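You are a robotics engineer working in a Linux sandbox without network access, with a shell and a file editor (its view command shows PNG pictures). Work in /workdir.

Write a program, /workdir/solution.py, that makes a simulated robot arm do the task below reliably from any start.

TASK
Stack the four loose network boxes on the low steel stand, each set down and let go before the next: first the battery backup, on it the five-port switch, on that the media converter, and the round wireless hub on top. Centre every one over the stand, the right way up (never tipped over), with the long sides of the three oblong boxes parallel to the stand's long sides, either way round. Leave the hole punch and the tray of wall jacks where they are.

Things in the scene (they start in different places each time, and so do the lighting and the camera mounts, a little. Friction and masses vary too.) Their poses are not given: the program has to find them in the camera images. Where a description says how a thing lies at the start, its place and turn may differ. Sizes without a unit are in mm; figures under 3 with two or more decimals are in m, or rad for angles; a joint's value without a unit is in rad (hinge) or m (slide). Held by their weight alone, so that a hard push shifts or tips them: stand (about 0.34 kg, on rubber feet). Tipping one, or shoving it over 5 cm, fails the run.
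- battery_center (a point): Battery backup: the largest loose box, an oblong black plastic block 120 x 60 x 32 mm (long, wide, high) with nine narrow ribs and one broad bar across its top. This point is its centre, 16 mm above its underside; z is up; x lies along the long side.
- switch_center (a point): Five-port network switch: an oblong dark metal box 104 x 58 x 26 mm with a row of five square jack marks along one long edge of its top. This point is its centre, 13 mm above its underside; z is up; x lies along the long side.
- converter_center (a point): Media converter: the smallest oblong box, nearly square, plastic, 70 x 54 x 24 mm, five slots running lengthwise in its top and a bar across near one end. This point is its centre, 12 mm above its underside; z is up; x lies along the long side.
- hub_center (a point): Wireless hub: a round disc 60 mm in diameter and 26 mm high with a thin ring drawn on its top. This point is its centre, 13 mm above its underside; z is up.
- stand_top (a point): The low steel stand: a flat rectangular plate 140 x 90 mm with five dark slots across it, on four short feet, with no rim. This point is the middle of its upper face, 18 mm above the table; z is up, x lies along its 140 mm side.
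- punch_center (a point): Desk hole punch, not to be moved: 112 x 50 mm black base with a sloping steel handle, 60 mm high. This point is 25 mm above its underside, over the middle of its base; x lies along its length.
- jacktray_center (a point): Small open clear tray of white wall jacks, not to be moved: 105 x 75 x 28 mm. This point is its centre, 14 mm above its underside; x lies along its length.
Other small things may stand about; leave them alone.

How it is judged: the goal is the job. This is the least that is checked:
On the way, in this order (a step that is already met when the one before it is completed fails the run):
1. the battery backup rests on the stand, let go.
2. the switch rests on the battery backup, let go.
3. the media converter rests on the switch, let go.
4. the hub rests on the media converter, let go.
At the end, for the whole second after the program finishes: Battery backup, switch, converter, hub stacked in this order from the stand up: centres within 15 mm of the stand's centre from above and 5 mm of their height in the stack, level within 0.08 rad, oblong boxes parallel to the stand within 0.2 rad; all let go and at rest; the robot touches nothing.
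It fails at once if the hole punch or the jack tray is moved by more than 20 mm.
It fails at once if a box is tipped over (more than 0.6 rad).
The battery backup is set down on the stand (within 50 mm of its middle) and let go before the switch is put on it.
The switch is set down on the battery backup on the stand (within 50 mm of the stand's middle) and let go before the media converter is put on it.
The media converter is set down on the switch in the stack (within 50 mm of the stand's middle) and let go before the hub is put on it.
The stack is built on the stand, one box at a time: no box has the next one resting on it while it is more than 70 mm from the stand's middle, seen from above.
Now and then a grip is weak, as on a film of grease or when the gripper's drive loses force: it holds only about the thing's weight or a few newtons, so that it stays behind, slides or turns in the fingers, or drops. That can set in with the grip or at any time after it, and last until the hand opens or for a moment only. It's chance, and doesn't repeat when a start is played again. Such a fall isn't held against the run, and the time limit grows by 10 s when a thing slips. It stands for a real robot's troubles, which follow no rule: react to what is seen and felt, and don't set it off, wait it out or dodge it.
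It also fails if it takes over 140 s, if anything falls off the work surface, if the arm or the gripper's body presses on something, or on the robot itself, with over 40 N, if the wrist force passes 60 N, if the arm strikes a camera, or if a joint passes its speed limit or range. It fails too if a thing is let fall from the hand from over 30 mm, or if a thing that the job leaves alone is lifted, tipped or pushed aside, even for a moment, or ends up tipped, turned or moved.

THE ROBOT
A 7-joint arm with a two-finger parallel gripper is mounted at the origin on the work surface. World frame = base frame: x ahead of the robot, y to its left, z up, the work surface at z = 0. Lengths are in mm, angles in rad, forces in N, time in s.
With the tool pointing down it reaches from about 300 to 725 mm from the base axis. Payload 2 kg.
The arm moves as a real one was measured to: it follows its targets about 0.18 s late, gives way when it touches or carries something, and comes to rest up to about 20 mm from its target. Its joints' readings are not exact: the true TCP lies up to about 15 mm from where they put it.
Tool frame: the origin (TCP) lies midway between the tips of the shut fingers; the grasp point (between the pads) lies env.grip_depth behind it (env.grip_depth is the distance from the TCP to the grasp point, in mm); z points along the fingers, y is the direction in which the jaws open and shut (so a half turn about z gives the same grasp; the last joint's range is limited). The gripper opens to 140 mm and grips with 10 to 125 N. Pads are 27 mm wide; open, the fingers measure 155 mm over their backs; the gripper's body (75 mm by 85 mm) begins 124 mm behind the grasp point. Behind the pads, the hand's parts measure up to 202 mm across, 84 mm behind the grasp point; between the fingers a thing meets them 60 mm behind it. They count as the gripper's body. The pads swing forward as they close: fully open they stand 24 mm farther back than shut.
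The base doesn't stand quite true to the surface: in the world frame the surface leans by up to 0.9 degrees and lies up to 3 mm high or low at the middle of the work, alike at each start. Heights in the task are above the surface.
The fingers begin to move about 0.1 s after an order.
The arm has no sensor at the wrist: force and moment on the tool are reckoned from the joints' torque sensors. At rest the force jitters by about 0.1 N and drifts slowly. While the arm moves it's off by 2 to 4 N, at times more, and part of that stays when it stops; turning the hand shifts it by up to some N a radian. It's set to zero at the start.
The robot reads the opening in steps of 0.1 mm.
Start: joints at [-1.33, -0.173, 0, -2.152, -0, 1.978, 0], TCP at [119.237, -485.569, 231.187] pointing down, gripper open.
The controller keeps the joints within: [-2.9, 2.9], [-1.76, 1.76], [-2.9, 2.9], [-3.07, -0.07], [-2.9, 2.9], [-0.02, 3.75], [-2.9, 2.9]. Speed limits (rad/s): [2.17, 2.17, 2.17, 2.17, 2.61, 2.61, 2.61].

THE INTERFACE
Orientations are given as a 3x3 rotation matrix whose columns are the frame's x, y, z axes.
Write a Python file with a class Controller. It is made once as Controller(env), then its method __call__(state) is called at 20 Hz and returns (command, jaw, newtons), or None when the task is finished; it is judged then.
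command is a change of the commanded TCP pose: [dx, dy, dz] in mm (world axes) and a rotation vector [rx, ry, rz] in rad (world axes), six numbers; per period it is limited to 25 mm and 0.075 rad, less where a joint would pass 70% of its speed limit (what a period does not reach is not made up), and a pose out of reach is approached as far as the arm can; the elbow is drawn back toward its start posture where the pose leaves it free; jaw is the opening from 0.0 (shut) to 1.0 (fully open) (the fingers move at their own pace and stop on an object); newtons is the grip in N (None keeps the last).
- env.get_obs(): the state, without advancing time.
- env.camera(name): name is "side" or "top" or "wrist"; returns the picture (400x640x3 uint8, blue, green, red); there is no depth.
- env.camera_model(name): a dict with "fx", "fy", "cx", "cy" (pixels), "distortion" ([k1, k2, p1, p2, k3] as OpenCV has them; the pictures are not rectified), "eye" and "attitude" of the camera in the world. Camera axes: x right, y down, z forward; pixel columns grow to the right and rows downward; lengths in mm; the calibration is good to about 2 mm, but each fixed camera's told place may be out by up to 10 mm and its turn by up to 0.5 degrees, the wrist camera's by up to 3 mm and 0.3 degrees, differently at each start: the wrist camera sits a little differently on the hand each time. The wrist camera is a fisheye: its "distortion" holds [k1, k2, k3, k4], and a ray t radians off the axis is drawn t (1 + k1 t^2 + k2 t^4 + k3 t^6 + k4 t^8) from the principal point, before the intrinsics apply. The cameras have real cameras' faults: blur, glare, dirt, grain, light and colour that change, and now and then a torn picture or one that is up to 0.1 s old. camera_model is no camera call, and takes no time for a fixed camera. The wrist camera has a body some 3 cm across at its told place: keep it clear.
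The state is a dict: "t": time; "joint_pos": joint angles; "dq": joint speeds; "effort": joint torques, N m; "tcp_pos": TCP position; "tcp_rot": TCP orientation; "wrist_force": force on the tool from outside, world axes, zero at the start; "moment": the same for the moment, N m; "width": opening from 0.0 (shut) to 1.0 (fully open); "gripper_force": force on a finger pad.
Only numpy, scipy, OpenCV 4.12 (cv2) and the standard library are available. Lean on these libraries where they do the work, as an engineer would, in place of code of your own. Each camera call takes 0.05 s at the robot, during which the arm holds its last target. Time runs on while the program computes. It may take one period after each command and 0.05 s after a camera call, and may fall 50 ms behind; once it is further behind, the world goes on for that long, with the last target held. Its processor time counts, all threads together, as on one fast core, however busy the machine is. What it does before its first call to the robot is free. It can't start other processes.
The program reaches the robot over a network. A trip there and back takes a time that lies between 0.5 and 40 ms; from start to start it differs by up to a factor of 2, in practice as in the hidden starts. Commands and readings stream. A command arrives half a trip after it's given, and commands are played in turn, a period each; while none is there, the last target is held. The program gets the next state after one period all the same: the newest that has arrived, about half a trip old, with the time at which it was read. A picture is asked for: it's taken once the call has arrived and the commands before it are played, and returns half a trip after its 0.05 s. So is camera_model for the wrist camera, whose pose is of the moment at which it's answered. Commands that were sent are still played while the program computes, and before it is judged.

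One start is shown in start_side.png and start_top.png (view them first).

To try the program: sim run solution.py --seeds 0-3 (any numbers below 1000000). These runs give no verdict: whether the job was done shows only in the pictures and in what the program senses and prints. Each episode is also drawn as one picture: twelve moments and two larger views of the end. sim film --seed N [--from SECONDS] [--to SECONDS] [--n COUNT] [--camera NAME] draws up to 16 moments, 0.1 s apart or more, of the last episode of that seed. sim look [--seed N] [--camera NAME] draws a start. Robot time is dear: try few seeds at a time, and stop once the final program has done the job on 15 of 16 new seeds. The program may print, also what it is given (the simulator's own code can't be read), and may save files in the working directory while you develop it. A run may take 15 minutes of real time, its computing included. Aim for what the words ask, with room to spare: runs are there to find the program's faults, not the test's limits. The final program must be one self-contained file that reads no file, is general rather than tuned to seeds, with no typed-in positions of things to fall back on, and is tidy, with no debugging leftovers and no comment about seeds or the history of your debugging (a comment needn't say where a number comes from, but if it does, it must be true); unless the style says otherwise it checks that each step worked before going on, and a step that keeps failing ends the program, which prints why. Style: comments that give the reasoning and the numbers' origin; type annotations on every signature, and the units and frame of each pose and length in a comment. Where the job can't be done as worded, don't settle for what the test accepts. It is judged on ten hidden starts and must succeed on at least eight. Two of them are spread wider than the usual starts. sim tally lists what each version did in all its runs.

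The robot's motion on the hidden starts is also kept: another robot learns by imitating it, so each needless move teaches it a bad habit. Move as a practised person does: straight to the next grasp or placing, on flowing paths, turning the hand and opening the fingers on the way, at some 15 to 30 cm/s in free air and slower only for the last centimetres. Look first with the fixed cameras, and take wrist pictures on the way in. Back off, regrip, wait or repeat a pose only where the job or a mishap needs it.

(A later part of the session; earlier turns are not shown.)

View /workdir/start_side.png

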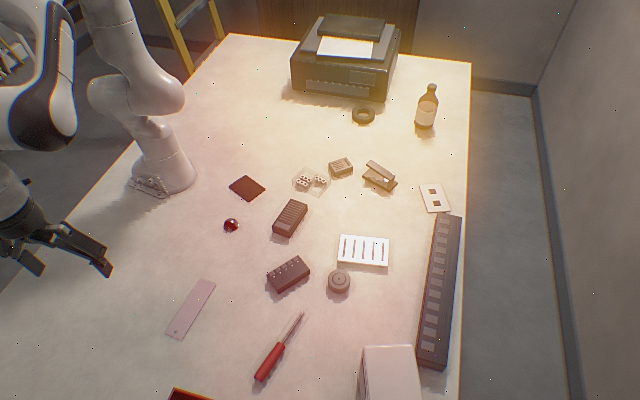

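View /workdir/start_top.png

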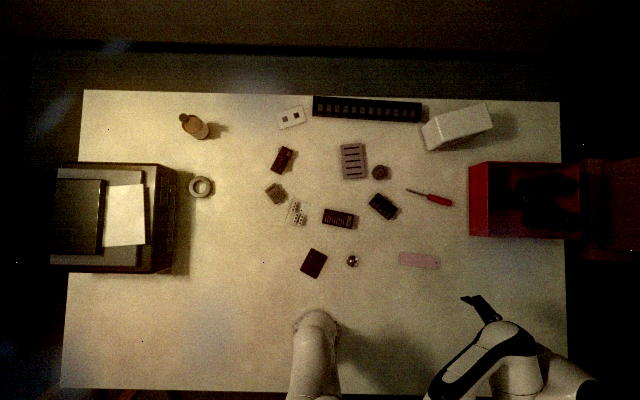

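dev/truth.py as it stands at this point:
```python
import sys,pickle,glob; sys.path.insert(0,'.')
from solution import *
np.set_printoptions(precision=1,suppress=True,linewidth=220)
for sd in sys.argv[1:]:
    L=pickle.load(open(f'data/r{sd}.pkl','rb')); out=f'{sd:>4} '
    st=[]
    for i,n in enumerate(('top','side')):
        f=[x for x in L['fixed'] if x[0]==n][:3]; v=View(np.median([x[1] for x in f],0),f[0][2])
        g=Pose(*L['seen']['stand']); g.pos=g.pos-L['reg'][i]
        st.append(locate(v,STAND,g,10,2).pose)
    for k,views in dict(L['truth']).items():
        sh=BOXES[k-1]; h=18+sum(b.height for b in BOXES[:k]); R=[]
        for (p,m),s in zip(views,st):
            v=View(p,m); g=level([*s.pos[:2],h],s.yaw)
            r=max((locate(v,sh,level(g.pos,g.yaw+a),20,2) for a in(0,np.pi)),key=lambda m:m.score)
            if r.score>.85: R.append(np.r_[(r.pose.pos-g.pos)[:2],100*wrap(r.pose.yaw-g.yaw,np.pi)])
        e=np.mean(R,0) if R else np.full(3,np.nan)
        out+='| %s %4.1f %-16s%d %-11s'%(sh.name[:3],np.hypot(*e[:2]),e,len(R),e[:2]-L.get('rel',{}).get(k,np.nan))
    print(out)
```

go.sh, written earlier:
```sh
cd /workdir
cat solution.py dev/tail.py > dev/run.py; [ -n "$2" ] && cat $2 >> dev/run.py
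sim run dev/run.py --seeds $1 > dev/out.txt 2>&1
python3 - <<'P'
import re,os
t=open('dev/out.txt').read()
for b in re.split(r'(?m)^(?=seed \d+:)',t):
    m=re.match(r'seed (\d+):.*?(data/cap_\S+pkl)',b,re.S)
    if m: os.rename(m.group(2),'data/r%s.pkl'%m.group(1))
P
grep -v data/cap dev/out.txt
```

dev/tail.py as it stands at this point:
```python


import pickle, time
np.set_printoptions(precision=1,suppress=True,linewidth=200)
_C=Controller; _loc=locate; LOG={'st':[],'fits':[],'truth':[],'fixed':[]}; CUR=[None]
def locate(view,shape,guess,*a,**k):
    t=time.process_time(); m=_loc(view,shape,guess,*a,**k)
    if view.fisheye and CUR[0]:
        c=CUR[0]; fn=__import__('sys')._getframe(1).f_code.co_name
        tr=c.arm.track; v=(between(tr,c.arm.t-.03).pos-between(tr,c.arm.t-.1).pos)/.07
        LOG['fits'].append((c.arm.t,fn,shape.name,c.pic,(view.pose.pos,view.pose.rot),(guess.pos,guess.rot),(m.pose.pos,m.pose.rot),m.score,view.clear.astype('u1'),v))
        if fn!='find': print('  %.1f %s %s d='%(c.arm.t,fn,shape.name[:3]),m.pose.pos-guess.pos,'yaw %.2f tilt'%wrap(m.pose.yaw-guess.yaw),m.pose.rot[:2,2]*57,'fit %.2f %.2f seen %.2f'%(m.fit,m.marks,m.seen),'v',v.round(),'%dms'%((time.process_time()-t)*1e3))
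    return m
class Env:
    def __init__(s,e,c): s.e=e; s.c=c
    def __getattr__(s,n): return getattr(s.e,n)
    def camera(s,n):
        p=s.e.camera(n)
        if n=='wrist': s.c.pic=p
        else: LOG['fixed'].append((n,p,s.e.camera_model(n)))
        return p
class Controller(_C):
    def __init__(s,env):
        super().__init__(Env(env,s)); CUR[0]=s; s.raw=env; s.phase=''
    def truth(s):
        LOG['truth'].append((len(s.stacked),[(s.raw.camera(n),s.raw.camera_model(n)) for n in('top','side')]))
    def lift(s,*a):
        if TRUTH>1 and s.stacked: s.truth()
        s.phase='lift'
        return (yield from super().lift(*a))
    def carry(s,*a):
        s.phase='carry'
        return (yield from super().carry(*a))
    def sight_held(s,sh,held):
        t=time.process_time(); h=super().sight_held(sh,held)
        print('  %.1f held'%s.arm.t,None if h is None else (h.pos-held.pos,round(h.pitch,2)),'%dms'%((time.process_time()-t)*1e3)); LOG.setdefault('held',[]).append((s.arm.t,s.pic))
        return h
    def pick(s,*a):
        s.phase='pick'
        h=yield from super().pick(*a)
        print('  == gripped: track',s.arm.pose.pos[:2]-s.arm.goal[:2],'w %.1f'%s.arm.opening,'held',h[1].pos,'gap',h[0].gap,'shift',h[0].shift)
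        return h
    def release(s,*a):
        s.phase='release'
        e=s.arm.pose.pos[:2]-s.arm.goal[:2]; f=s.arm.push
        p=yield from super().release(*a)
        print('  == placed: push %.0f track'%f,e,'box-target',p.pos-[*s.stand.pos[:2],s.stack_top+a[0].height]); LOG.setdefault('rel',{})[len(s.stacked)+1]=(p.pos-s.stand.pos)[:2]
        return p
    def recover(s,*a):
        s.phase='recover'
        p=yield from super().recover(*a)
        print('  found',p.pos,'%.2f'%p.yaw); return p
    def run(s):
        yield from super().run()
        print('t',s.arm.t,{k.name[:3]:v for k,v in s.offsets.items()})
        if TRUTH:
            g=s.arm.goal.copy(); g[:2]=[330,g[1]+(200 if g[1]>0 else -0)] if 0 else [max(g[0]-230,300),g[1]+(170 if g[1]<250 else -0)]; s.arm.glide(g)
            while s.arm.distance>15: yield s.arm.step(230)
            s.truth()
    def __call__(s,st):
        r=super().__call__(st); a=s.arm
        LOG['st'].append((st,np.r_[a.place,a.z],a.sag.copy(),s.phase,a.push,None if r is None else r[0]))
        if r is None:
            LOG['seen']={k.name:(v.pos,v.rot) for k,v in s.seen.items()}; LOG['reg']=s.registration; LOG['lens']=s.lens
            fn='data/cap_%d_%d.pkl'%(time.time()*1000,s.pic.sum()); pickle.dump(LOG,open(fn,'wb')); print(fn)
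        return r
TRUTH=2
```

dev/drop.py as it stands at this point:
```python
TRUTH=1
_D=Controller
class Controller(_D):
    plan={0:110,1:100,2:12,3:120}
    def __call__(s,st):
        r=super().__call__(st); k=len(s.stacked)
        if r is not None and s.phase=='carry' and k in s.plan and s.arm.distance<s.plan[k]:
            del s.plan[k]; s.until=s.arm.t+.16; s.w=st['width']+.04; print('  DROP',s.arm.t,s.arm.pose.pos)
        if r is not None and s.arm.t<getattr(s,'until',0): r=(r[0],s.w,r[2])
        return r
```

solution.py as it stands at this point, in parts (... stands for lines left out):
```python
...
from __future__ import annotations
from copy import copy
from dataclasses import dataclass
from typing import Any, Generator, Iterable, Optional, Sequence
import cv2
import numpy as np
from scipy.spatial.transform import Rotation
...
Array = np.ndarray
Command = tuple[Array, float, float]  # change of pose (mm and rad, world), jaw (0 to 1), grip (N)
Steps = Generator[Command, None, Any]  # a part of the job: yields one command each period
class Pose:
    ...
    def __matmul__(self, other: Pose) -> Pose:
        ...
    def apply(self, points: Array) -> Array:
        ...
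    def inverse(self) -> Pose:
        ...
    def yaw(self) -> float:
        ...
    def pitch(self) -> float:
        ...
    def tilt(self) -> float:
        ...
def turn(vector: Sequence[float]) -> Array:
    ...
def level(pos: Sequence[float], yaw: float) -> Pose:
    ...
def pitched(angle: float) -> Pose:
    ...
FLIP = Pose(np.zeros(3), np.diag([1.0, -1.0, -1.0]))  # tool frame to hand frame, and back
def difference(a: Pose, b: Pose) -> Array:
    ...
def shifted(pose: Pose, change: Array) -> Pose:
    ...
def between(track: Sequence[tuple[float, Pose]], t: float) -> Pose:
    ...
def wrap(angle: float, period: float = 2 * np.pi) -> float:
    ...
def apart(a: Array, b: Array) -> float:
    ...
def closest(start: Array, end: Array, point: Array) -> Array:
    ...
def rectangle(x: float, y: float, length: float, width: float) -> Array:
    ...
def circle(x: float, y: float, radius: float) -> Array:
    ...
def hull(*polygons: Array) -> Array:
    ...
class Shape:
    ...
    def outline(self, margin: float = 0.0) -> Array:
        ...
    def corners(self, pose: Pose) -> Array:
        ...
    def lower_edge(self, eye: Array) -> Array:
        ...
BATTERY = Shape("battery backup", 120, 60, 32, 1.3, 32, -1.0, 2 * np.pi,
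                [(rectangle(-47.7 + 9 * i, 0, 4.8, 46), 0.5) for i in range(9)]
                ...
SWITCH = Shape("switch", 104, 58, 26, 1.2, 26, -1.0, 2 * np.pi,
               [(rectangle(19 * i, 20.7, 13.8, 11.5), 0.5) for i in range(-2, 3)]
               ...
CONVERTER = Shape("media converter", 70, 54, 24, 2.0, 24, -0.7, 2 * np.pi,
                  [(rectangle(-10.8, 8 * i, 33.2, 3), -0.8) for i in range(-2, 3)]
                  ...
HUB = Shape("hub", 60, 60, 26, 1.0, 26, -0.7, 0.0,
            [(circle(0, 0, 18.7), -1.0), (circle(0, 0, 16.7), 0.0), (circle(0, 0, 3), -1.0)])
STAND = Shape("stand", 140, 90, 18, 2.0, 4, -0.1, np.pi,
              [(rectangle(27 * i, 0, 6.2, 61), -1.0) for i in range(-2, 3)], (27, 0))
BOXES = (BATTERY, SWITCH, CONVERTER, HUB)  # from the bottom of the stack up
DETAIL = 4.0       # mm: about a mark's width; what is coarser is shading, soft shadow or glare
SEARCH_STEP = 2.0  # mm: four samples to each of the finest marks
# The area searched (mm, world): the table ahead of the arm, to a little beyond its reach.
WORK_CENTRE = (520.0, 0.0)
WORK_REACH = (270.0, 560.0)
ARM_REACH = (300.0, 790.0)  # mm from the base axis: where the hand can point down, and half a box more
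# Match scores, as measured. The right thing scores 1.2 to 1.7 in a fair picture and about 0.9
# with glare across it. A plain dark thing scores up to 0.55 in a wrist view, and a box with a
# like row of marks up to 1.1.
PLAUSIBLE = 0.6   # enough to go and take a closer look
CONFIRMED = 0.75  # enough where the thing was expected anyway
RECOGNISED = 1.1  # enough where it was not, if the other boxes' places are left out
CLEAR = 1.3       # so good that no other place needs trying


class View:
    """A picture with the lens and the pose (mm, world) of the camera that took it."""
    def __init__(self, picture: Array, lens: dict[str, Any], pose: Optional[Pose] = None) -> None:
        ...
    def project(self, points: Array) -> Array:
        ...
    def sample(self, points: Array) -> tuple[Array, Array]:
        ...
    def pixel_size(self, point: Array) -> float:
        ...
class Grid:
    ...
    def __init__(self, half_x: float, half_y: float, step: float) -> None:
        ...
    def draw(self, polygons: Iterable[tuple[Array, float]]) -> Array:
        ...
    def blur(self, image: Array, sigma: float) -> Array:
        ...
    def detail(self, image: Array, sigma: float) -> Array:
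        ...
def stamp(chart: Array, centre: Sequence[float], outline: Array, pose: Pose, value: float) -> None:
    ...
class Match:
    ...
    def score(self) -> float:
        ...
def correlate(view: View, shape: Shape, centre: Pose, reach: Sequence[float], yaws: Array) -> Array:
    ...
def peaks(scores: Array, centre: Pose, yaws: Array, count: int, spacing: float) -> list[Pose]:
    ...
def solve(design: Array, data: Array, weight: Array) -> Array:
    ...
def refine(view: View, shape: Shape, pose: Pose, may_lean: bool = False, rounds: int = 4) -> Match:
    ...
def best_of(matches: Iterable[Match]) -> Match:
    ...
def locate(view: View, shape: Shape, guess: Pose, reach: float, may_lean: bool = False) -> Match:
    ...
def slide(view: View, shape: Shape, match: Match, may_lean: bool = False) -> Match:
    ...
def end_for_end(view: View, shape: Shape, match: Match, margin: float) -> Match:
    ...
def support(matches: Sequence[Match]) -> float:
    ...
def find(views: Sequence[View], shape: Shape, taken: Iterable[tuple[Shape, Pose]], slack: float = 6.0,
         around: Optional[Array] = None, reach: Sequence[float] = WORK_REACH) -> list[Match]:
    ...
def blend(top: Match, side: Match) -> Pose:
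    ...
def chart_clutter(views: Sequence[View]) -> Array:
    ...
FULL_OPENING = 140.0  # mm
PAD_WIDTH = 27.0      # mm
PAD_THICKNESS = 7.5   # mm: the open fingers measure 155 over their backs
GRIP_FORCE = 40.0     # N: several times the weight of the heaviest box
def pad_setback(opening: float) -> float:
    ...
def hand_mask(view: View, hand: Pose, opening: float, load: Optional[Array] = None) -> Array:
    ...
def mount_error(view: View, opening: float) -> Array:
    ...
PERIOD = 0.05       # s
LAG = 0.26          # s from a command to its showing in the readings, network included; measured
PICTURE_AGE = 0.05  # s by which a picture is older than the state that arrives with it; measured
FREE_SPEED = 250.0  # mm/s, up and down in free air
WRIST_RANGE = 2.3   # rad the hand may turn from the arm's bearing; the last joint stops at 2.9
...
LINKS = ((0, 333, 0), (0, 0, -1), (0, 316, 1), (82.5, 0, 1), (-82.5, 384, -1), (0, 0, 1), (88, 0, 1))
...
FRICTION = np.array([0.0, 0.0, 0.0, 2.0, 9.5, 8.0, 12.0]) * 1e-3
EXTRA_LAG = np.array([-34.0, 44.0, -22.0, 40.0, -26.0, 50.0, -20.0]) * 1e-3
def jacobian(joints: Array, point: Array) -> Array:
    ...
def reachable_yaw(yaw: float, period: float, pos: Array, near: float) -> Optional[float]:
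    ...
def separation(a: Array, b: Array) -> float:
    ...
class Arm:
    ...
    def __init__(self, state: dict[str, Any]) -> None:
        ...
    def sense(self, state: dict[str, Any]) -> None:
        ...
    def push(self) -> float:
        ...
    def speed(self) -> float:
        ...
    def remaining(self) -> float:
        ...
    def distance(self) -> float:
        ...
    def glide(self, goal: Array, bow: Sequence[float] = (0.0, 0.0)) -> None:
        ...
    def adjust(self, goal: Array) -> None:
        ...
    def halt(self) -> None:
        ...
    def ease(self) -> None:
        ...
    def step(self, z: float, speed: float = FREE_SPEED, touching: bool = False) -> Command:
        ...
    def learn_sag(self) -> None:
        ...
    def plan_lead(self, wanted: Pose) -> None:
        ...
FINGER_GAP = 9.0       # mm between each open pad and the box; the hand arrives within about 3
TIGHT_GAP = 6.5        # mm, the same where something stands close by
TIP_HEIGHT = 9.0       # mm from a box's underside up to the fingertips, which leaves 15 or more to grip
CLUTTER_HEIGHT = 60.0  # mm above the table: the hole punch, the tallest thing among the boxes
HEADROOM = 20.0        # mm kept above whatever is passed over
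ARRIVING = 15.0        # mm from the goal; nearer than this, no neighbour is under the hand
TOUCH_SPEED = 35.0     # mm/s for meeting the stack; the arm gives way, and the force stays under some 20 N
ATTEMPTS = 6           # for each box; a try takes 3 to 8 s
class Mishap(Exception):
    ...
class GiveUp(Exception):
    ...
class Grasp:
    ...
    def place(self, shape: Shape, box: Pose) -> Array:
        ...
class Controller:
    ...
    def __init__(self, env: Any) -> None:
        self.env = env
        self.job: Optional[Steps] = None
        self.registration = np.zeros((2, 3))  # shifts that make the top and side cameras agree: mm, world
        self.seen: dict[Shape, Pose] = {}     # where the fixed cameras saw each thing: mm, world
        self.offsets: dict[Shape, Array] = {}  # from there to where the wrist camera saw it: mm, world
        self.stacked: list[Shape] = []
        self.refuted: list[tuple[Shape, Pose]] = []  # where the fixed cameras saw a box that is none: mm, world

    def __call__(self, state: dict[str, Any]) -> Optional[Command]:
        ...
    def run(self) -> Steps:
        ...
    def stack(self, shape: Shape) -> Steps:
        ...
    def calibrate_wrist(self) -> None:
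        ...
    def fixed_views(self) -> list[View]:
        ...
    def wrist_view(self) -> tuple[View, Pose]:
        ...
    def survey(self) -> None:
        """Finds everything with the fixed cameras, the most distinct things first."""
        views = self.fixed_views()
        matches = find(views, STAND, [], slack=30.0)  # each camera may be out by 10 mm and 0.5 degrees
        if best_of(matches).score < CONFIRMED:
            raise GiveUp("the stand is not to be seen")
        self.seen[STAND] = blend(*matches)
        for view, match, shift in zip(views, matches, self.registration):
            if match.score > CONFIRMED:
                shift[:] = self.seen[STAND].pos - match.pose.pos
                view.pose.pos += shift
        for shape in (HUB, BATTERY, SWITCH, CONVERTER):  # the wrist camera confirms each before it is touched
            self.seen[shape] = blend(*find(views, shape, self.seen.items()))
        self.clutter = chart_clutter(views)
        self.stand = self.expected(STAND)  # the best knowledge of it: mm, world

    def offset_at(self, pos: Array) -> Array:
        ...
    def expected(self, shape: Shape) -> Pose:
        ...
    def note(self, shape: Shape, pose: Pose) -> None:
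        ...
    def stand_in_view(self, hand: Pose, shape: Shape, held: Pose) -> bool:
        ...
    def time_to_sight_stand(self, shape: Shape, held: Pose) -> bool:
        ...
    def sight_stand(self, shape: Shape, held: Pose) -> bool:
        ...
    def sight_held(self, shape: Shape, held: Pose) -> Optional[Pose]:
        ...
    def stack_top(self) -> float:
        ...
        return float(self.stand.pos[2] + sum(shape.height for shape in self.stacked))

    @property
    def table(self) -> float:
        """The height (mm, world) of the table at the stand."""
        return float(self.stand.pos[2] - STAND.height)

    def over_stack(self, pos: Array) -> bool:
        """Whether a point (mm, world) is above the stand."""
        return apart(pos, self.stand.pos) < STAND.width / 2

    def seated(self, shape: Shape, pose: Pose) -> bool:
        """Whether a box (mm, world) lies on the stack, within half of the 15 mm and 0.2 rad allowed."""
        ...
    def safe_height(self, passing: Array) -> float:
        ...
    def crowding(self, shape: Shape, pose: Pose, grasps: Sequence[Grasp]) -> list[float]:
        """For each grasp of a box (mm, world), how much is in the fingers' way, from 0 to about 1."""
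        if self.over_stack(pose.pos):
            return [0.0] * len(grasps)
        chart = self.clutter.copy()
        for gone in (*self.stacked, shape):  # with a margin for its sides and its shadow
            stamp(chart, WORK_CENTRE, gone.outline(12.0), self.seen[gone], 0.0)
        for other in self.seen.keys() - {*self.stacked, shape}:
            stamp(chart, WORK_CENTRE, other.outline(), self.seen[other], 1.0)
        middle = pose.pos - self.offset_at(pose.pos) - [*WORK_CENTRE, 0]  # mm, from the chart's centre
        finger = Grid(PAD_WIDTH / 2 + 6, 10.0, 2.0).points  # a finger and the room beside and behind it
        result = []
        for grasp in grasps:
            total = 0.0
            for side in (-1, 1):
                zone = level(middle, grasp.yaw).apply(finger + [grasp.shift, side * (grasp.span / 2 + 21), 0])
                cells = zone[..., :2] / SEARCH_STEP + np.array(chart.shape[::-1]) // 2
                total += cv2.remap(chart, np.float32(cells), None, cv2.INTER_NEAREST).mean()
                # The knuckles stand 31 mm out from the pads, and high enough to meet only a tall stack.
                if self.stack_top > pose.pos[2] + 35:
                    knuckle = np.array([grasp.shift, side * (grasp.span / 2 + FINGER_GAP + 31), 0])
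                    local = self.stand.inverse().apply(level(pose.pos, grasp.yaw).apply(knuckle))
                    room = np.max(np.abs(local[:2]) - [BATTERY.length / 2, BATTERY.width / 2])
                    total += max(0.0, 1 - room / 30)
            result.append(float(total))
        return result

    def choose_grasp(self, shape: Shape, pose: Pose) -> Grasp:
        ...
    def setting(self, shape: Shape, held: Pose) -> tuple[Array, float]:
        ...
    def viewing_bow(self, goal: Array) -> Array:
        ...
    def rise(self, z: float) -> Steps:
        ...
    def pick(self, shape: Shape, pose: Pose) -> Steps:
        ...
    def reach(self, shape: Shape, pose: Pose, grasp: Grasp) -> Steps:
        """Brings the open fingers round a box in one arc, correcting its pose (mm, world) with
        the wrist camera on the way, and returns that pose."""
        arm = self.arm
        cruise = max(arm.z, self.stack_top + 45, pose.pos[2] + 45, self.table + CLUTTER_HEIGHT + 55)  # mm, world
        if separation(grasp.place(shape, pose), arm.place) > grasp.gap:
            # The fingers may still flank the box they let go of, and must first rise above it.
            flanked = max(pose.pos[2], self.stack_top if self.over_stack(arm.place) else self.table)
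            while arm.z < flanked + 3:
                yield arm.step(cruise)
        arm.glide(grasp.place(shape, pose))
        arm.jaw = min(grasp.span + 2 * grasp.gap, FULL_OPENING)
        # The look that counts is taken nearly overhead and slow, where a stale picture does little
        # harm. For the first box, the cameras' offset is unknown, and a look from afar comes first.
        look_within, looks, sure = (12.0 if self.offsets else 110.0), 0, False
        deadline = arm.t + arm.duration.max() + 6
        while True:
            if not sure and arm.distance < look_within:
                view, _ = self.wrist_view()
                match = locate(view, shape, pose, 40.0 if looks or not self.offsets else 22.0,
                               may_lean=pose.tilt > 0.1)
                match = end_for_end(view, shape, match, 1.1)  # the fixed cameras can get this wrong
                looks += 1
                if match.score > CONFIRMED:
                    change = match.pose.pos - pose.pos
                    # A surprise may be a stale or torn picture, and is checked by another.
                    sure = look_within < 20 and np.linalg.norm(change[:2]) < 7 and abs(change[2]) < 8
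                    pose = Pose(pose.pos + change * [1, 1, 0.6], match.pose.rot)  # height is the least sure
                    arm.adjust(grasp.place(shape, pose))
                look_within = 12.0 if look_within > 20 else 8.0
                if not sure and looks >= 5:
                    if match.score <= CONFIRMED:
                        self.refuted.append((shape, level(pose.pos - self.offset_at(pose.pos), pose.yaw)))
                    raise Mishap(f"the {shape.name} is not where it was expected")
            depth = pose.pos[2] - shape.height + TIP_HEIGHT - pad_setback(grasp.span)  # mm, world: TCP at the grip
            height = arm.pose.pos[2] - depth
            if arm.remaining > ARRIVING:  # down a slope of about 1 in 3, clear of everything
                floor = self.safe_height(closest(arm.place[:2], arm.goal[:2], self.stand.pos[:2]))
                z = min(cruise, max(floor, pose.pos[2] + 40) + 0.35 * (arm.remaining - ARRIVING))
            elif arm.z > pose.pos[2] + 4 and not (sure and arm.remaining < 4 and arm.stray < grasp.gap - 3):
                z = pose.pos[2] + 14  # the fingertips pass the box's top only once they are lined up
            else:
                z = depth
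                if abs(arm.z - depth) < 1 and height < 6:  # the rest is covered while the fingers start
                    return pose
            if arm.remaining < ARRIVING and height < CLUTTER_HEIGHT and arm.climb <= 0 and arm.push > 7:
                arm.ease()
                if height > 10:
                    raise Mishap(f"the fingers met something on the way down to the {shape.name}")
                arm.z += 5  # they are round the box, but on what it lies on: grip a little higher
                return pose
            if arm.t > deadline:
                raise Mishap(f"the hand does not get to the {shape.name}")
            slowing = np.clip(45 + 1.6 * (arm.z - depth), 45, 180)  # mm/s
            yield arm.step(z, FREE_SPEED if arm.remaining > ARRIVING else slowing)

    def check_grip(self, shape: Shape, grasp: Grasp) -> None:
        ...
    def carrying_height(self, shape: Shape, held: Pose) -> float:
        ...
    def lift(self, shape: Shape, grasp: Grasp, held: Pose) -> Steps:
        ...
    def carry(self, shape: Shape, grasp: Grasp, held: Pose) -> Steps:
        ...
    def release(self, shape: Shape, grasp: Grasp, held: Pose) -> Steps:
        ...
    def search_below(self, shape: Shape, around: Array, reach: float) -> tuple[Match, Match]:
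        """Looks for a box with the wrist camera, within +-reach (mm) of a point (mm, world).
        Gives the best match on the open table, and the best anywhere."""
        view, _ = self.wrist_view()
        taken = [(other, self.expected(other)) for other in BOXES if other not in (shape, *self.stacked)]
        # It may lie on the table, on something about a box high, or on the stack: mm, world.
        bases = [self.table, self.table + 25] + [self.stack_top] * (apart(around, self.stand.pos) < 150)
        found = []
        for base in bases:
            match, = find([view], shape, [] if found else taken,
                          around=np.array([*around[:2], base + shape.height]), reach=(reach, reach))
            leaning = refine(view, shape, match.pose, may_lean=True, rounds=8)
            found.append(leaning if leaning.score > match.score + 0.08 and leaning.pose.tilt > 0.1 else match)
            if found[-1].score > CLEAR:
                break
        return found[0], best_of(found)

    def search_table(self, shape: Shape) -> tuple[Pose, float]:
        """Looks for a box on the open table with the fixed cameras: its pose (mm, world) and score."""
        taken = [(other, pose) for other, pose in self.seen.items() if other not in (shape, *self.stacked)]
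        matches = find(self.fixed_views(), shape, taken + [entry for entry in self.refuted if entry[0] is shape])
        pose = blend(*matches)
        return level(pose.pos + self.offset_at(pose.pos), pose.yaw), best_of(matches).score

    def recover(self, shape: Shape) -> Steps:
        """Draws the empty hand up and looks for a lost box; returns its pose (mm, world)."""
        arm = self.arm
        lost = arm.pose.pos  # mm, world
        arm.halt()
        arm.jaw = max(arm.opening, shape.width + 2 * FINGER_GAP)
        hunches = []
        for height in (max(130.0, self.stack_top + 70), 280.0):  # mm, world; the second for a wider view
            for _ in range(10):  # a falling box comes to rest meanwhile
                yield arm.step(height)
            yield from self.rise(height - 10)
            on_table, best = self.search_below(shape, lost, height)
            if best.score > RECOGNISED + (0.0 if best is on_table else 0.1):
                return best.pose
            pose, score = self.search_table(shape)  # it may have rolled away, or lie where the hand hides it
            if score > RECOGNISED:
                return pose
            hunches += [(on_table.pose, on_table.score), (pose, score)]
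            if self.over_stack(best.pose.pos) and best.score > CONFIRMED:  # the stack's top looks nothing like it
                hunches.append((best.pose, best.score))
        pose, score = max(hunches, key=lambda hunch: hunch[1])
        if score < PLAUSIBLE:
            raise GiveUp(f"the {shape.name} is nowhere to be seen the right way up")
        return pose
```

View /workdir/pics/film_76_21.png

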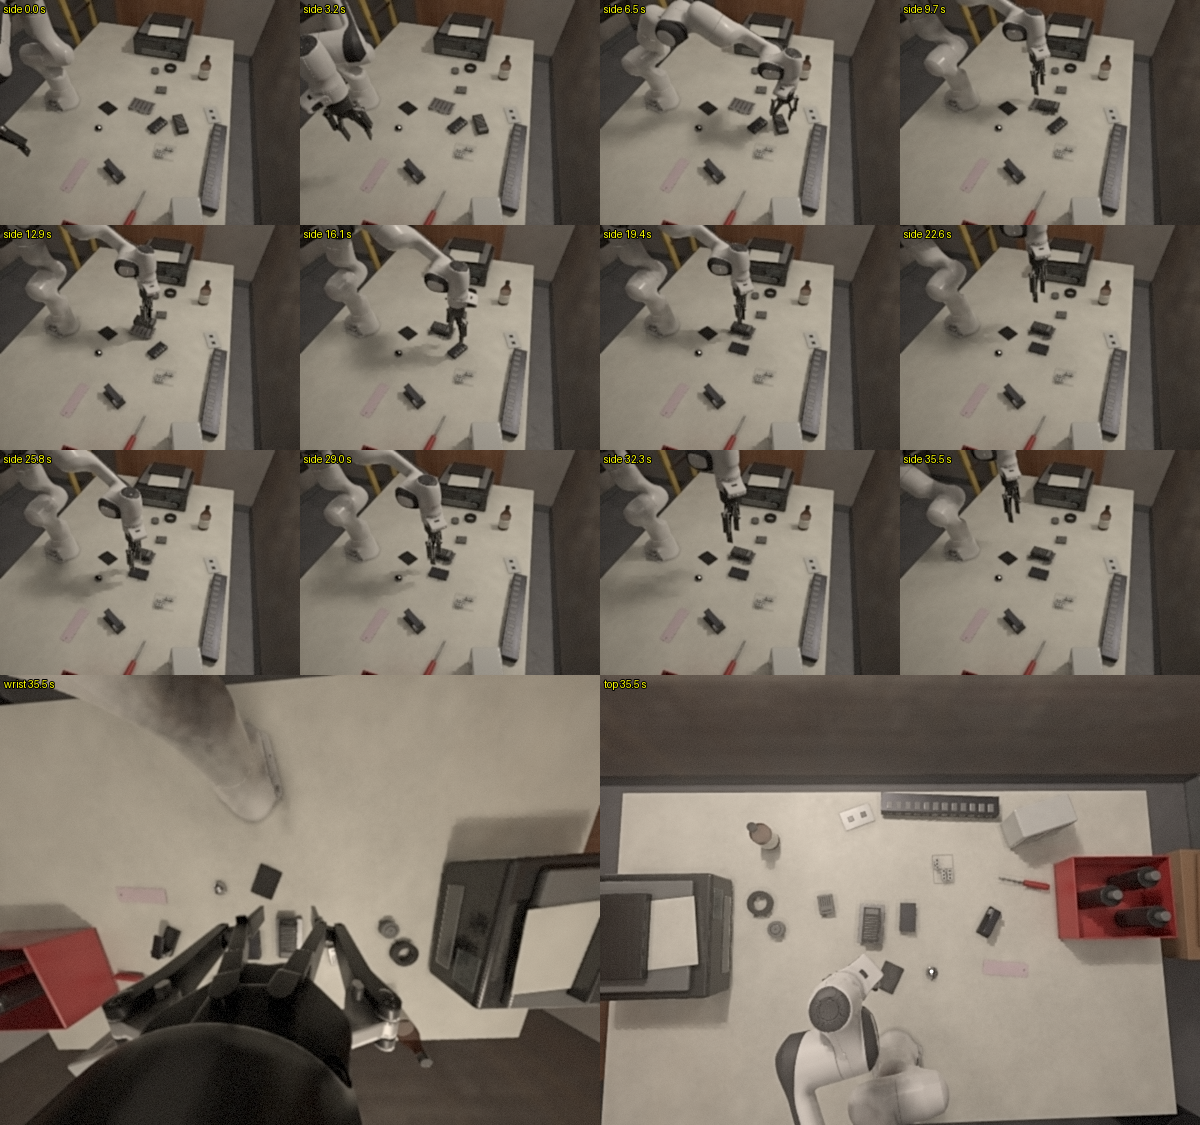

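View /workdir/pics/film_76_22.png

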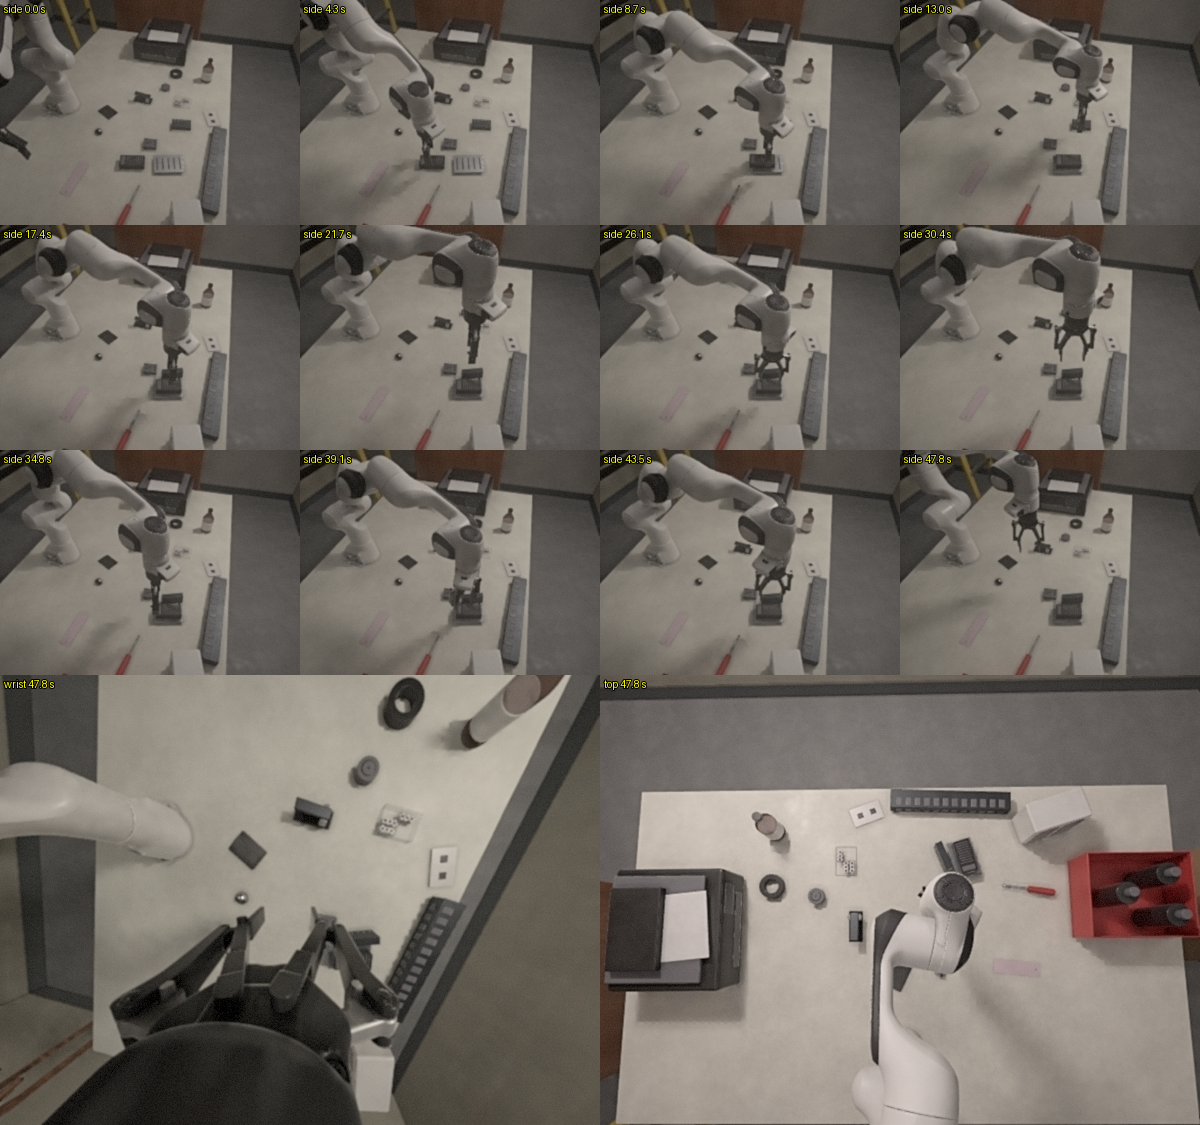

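```bash
cd /workdir && python3 - <<'E'
s=open('solution.py').read()
def R(a,b):
    global s
    assert s.count(a)==1,(s.count(a),a); s=s.replace(a,b)
R("PLAUSIBLE = 0.6   # enough to go and take a closer look","PLAUSIBLE = 0.6   # enough to go and look closer, or where the thing is already known to be")
R("CONFIRMED = 0.75  # enough where the thing was expected anyway","CONFIRMED = 0.75  # enough where it was expected")
R('''        self.refuted: list''','''        self.doubted: set[Shape] = set()             # boxes whose place is only a guess
        self.refuted: list''')
R('''            self.seen[shape] = blend(*find(views, shape, self.seen.items()))
''','''            matches = find(views, shape, self.seen.items())
            self.seen[shape] = blend(*matches)
            if best_of(matches).score < RECOGNISED:
                self.doubted.add(shape)
''')
R('''                if match.score > CONFIRMED:
                    change = match.pose.pos - pose.pos
''','''                if match.score > (CONFIRMED if shape in self.doubted or look_within > 20 else PLAUSIBLE):
                    self.doubted.discard(shape)
                    change = match.pose.pos - pose.pos
''')
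R('''                    arm.adjust(grasp.place(shape, pose))
                look_within''','''                    arm.adjust(grasp.place(shape, pose))
                elif looks >= 2:
                    self.doubted.add(shape)
                look_within''')
R('''                    if match.score <= CONFIRMED:
                        self.refuted''','''                    if shape in self.doubted:
                        self.refuted''')
R('''            if arm.remaining > ARRIVING:  # down a slope of about 1 in 3, clear of everything
                floor = self.safe_height(closest(arm.place[:2], arm.goal[:2], self.stand.pos[:2]))
                z = min(cruise, max(floor, pose.pos[2] + 40) + 0.35 * (arm.remaining - ARRIVING))
''','''            # Down a slope of about 1 in 3, clear of everything; what is only guessed at may be something taller.
            if arm.remaining > ARRIVING or shape in self.doubted:
                floor = self.safe_height(closest(arm.place[:2], arm.goal[:2], self.stand.pos[:2]))
                z = min(cruise, max(floor, pose.pos[2] + 40) + 0.35 * max(arm.remaining - ARRIVING, 0.0))
''')
R('''            if match.score > CONFIRMED:
                match.pose.pos[2]''','''            if match.score > (PLAUSIBLE if apart(match.pose.pos, box.pos) < 5 else CONFIRMED):
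                match.pose.pos[2]''')
R('''        taken = [(other, self.expected(other)) for other in BOXES if other not in (shape, *self.stacked)]
''','''        taken = [(other, self.expected(other)) for other in self.others(shape)]
''')
R('''        taken = [(other, pose) for other, pose in self.seen.items() if other not in (shape, *self.stacked)]
''','''        taken = [(other, self.seen[other]) for other in self.others(shape)]
''')
R('''        for other in self.seen.keys() - {*self.stacked, shape}:
''','''        for other in self.others(shape):
''')
R('''    def over_stack(''','''    def others(self, shape: Shape) -> list[Shape]:
        """The things besides this box that still stand where the fixed cameras saw them."""
        return [other for other in self.seen if other is not shape and other not in self.stacked]

    def over_stack(''')
R('''        hunches = []
''','''        hunches = []
        self.doubted.discard(shape)
''')
R('''the right way up")
        return pose''','''the right way up")
        self.doubted.add(shape)
        return pose''')
open('solution.py','w').write(s)
t=open('dev/tail.py').read()
t=t.replace("        LOG['fits'].append(","        if fn!='find': LOG['fits'].append(").replace("else: LOG['fixed'].append","elif len(LOG['fixed'])<6: LOG['fixed'].append")
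open('dev/tail.py','w').write(t)
E
rm -f data/cap_*; sed -i 's/plan={0:110,1:100,2:12,3:120}/plan={1:230,2:14,3:170}/' dev/drop.py; bash dev/go.sh 20,9 dev/drop.py;  python3 dev/truth.py 9 20
```

```text
seed 20: ran (37.86 s, 2.9 s of it while the program computed)
  peaks (forces smoothed over 0.04 s; joint_speed as a share of its limit): {'wrist_N': 10.61, 'joint_speed': 0.56}
  printed:
      5.6 reach bat d= [ 8.   9.7 -1.3] yaw 0.02 tilt [-0. -0.] fit 0.67 0.91 seen 0.31 v [100. 166. -79.] 59ms
      6.4 reach bat d= [-0.2 -0.9  3.6] yaw -0.00 tilt [-0. -0.] fit 0.76 0.96 seen 0.95 v [  14.   65. -111.] 31ms
      == gripped: track [ 0.3 -0.8] w 58.1 held [ 0.3  0.  22.2] gap 9.0 shift 0.0
      8.4 sight_stand sta d= [ 0.  -2.1  0.9] yaw 0.01 tilt [-0.  0.] fit 0.59 0.94 seen 1.00 v [-207.  -25.    3.] 52ms
      9.0 held (array([1.2, 0.9, 2.6]), -0.01) 31ms
      10.5 release bat d= [1.2 0.5 0.3] yaw 0.00 tilt [ 0. -0.] fit 0.67 0.92 seen 0.82 v [3. 2. 5.] 48ms
      == placed: push 27 track [ 0.3 -0.1] box-target [1.5 0.4 3. ]
      12.8 reach swi d= [-3.  -3.2  2.8] yaw 0.02 tilt [ 0. -0.] fit 0.66 0.93 seen 0.97 v [ 18. -54. -11.] 28ms
      == gripped: track [2.4 0.2] w 55.8 held [-1.9  0.  15.3] gap 9.0 shift 0.0
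      DROP 15.4 [497.6  56.7 102.7]
    15.8 s: the switch slipped from the fingers.
      found [556.2 159.6  37.9] -3.05
    16.4 s: the switch is not in its place yet.
      18.1 reach swi d= [-18.2  -8.7  -9.6] yaw 0.03 tilt [-0. -0.] fit 0.43 0.92 seen 1.00 v [  52.  -52. -149.] 44ms
      18.8 reach swi d= [-0.2  0.6 -2. ] yaw 0.00 tilt [-0. -0.] fit 0.42 0.89 seen 0.96 v [-26.  -7. -29.] 43ms
      == gripped: track [-3.  -0.5] w 55.6 held [ 3.1  0.  15. ] gap 6.5 shift 0.0
      21.0 held (array([ 1.3,  0.6, -0.2]), 0.0) 28ms
      22.2 release swi d= [ 1.4  0.5 -1. ] yaw 0.00 tilt [-0. -0.] fit 0.48 0.89 seen 0.82 v [-1.  2.  0.] 27ms
      == placed: push 16 track [ 0.8 -2.7] box-target [ 2.1 -2.1  0.6]
      24.1 reach med d= [2.7 3.4 2.5] yaw 0.03 tilt [ 0. -0.] fit 0.57 0.98 seen 1.00 v [   2.  -65. -152.] 24ms
      == gripped: track [-1.9 -0.6] w 51.7 held [ 1.4  0.  13.2] gap 9.0 shift 0.0
      26.9 held (array([1. , 0.8, 1.6]), -0.0) 31ms
      DROP 27.3667 [409.3 250.6 107.8]
      28.0 release med d= [ 1.7  1.9 -7.1] yaw 0.01 tilt [-0. -0.] fit 0.45 0.88 seen 0.93 v [0. 0. 0.] 24ms
      == placed: push 10 track [-0.2 -2.9] box-target [ 1.6 -0.8  4.3]
      29.5 reach hub d= [-1.  -2.1 -2.2] yaw -0.00 tilt [-0. -0.] fit 0.54 0.89 seen 1.00 v [  43.  -79. -184.] 7ms
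      == gripped: track [1.8 0.3] w 57.3 held [-1.6  0.  15.4] gap 9.0 shift 0.0
      DROP 31.8833 [516.9 141.5 147.2]
      32.3 sight_held hub d= [7.6 7.4 5.7] yaw -0.00 tilt [-0.1 -0.1] fit 0.15 0.38 seen 0.48 v [-150.  188.  -20.] 43ms
      32.3 sight_held hub d= [-0.1 17.2  5.2] yaw 0.01 tilt [ 22.9 -13. ] fit 0.06 0.33 seen 0.57 v [-150.  188.  -20.] 47ms
      32.3 sight_held hub d= [-5.2  4.4  1.3] yaw -0.00 tilt [-23.2   9.9] fit 0.06 0.39 seen 0.64 v [-150.  188.  -20.] 43ms
      32.3 held None 169ms
    32.5 s: the hub slipped from the fingers.
    Stopped: the hub is nowhere to be seen the right way up.
    t 34.85 {'bat': array([7.8, 8.8, 1.4]), 'sta': array([7.7, 7.6, 1.8]), 'swi': array([4.8, 5. , 3.3]), 'med': array([ 9.7, 10.7,  3.6]), 'hub': array([6.7, 6.2, 1.5])}
seed 9: ran (42.53 s, 2.13 s of it while the program computed)
  peaks (forces smoothed over 0.04 s; joint_speed as a share of its limit): {'wrist_N': 10.21, 'joint_speed': 0.6}
  printed:
      6.3 reach bat d= [ 0.6 -4.9  4.9] yaw 0.02 tilt [-0. -0.] fit 0.60 0.92 seen 1.00 v [-53. 200. -85.] 39ms
      7.1 reach bat d= [ 1.1  2.6 -0.1] yaw 0.00 tilt [-0.  0.] fit 0.80 0.97 seen 0.95 v [ -30.   52. -115.] 44ms
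      == gripped: track [ 0.1 -0.2] w 58.2 held [-0.   0.  25.5] gap 9.0 shift 0.0
      11.3 sight_stand sta d= [ 0.8 -7.5  3.9] yaw 0.02 tilt [-0.  0.] fit 0.72 0.97 seen 0.64 v [  81. -238.   -2.] 36ms
      11.4 sight_stand sta d= [ 2.3 -1.   1. ] yaw 0.00 tilt [-0.  0.] fit 0.73 0.98 seen 0.61 v [  66. -195.   -5.] 47ms
      12.0 held (array([-0.5,  0.1,  0.1]), 0.01) 30ms
      13.7 release bat d= [ 2.  -0.6 -1.1] yaw 0.01 tilt [0. 0.] fit 0.66 0.91 seen 0.85 v [ 22. -12.  20.] 52ms
      == placed: push 19 track [0.8 0.2] box-target [ 2.8 -0.5  0.6]
      15.2 reach swi d= [-0.7  1.2  1.1] yaw 0.02 tilt [ 0. -0.] fit 0.61 0.95 seen 1.00 v [-46. 108. -62.] 48ms
      == gripped: track [-2.  -1.2] w 55.6 held [ 1.   0.  14.7] gap 9.0 shift 0.0
      DROP 16.9 [540.6 -80.7  18.3]
    17.3 s: the switch slipped from the fingers.
      found [542.4 -81.4  27.5] -0.74
    17.9 s: the switch is not in its place yet.
      18.9 reach swi d= [2.3 2.  5. ] yaw -0.00 tilt [0. 0.] fit 0.65 0.94 seen 1.00 v [ -46.   90. -120.] 35ms
      == gripped: track [-0.4  0.7] w 55.9 held [ 0.7  0.  17.7] gap 9.0 shift 0.0
      21.4 held (array([0.4, 0.1, 1.3]), -0.0) 31ms
      22.8 release swi d= [ 2.7 -0.6 -2.1] yaw -0.01 tilt [ 0. -0.] fit 0.56 0.92 seen 0.88 v [16. -8. 15.] 44ms
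      == placed: push 5 track [-2.8  0.8] box-target [-0.   0.3  0.6]
      24.1 reach med d= [-3.7 -2.1  0.2] yaw 0.01 tilt [-0. -0.] fit 0.53 0.96 seen 1.00 v [ -93.  -18. -152.] 19ms
      == gripped: track [2.2 1.6] w 51.7 held [-2.7  0.  12.1] gap 9.0 shift 0.0
      26.5 held (array([ 1.3, -0.1,  1.3]), 0.01) 34ms
      DROP 26.5833 [ 590.9 -280.8  110. ]
      27.4 release med d= [ 1.6 -0.2 -6.2] yaw -0.03 tilt [-0.  0.] fit 0.39 0.90 seen 0.96 v [ 9. -4.  5.] 67ms
      == placed: push 9 track [-1.4  0.6] box-target [0.1 0.5 2.6]
      30.2 reach hub d= [ 0.7  2.1 -0.3] yaw -0.00 tilt [-0.  0.] fit 0.47 0.95 seen 1.00 v [ -32.   64. -126.] 16ms
      == gripped: track [ 0.4 -0.4] w 57.2 held [-0.6  0.  15.9] gap 9.0 shift 0.0
      DROP 33.3917 [ 535.3 -122.7  150.9]
    33.8 s: the hub slipped from the fingers.
      found [ 591.7 -172.4   28.8] -0.00
    34.4 s: the hub is not in its place yet.
      35.3 reach hub d= [2.1 0.9 1.7] yaw -0.00 tilt [0. 0.] fit 0.49 0.94 seen 1.00 v [  -6.  131. -126.] 7ms
      == gripped: track [ 0.5 -0.1] w 57.1 held [-0.4  0.  13.8] gap 9.0 shift 0.0
      38.0 held (array([-0.9, -0.1,  1.8]), 0.0) 32ms
      39.1 release hub d= [0.4 0.1 0.5] yaw 0.00 tilt [-0.  0.] fit 0.56 0.98 seen 1.00 v [3. 4. 1.] 12ms
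      == placed: push 6 track [-5.8  0.5] box-target [-5.1  0.6 -0.8]
    All four boxes are stacked.
    t 39.6083 {'bat': array([ 1.6, -2.3,  2.9]), 'sta': array([ -0. , -11.8,   5.4]), 'swi': array([-0.5, -9.3,  5.7]), 'med': array([ -3.7, -13. ,   5.5]), 'hub': array([ 0.9, -4.6,  4.2])}
seed 9 drawn, picture: /workdir/pics/film_78_9.png
seed 20 drawn, picture: /workdir/pics/film_78_20.png
2 run
   9 | hub  2.8 [-2.  -2.   0.2]2 [ 3.1 -2.6]
  20 | med  7.1 [-6.1  3.7 -4.5]1 [-7.6  4.5]
```

View /workdir/pics/film_78_20.png

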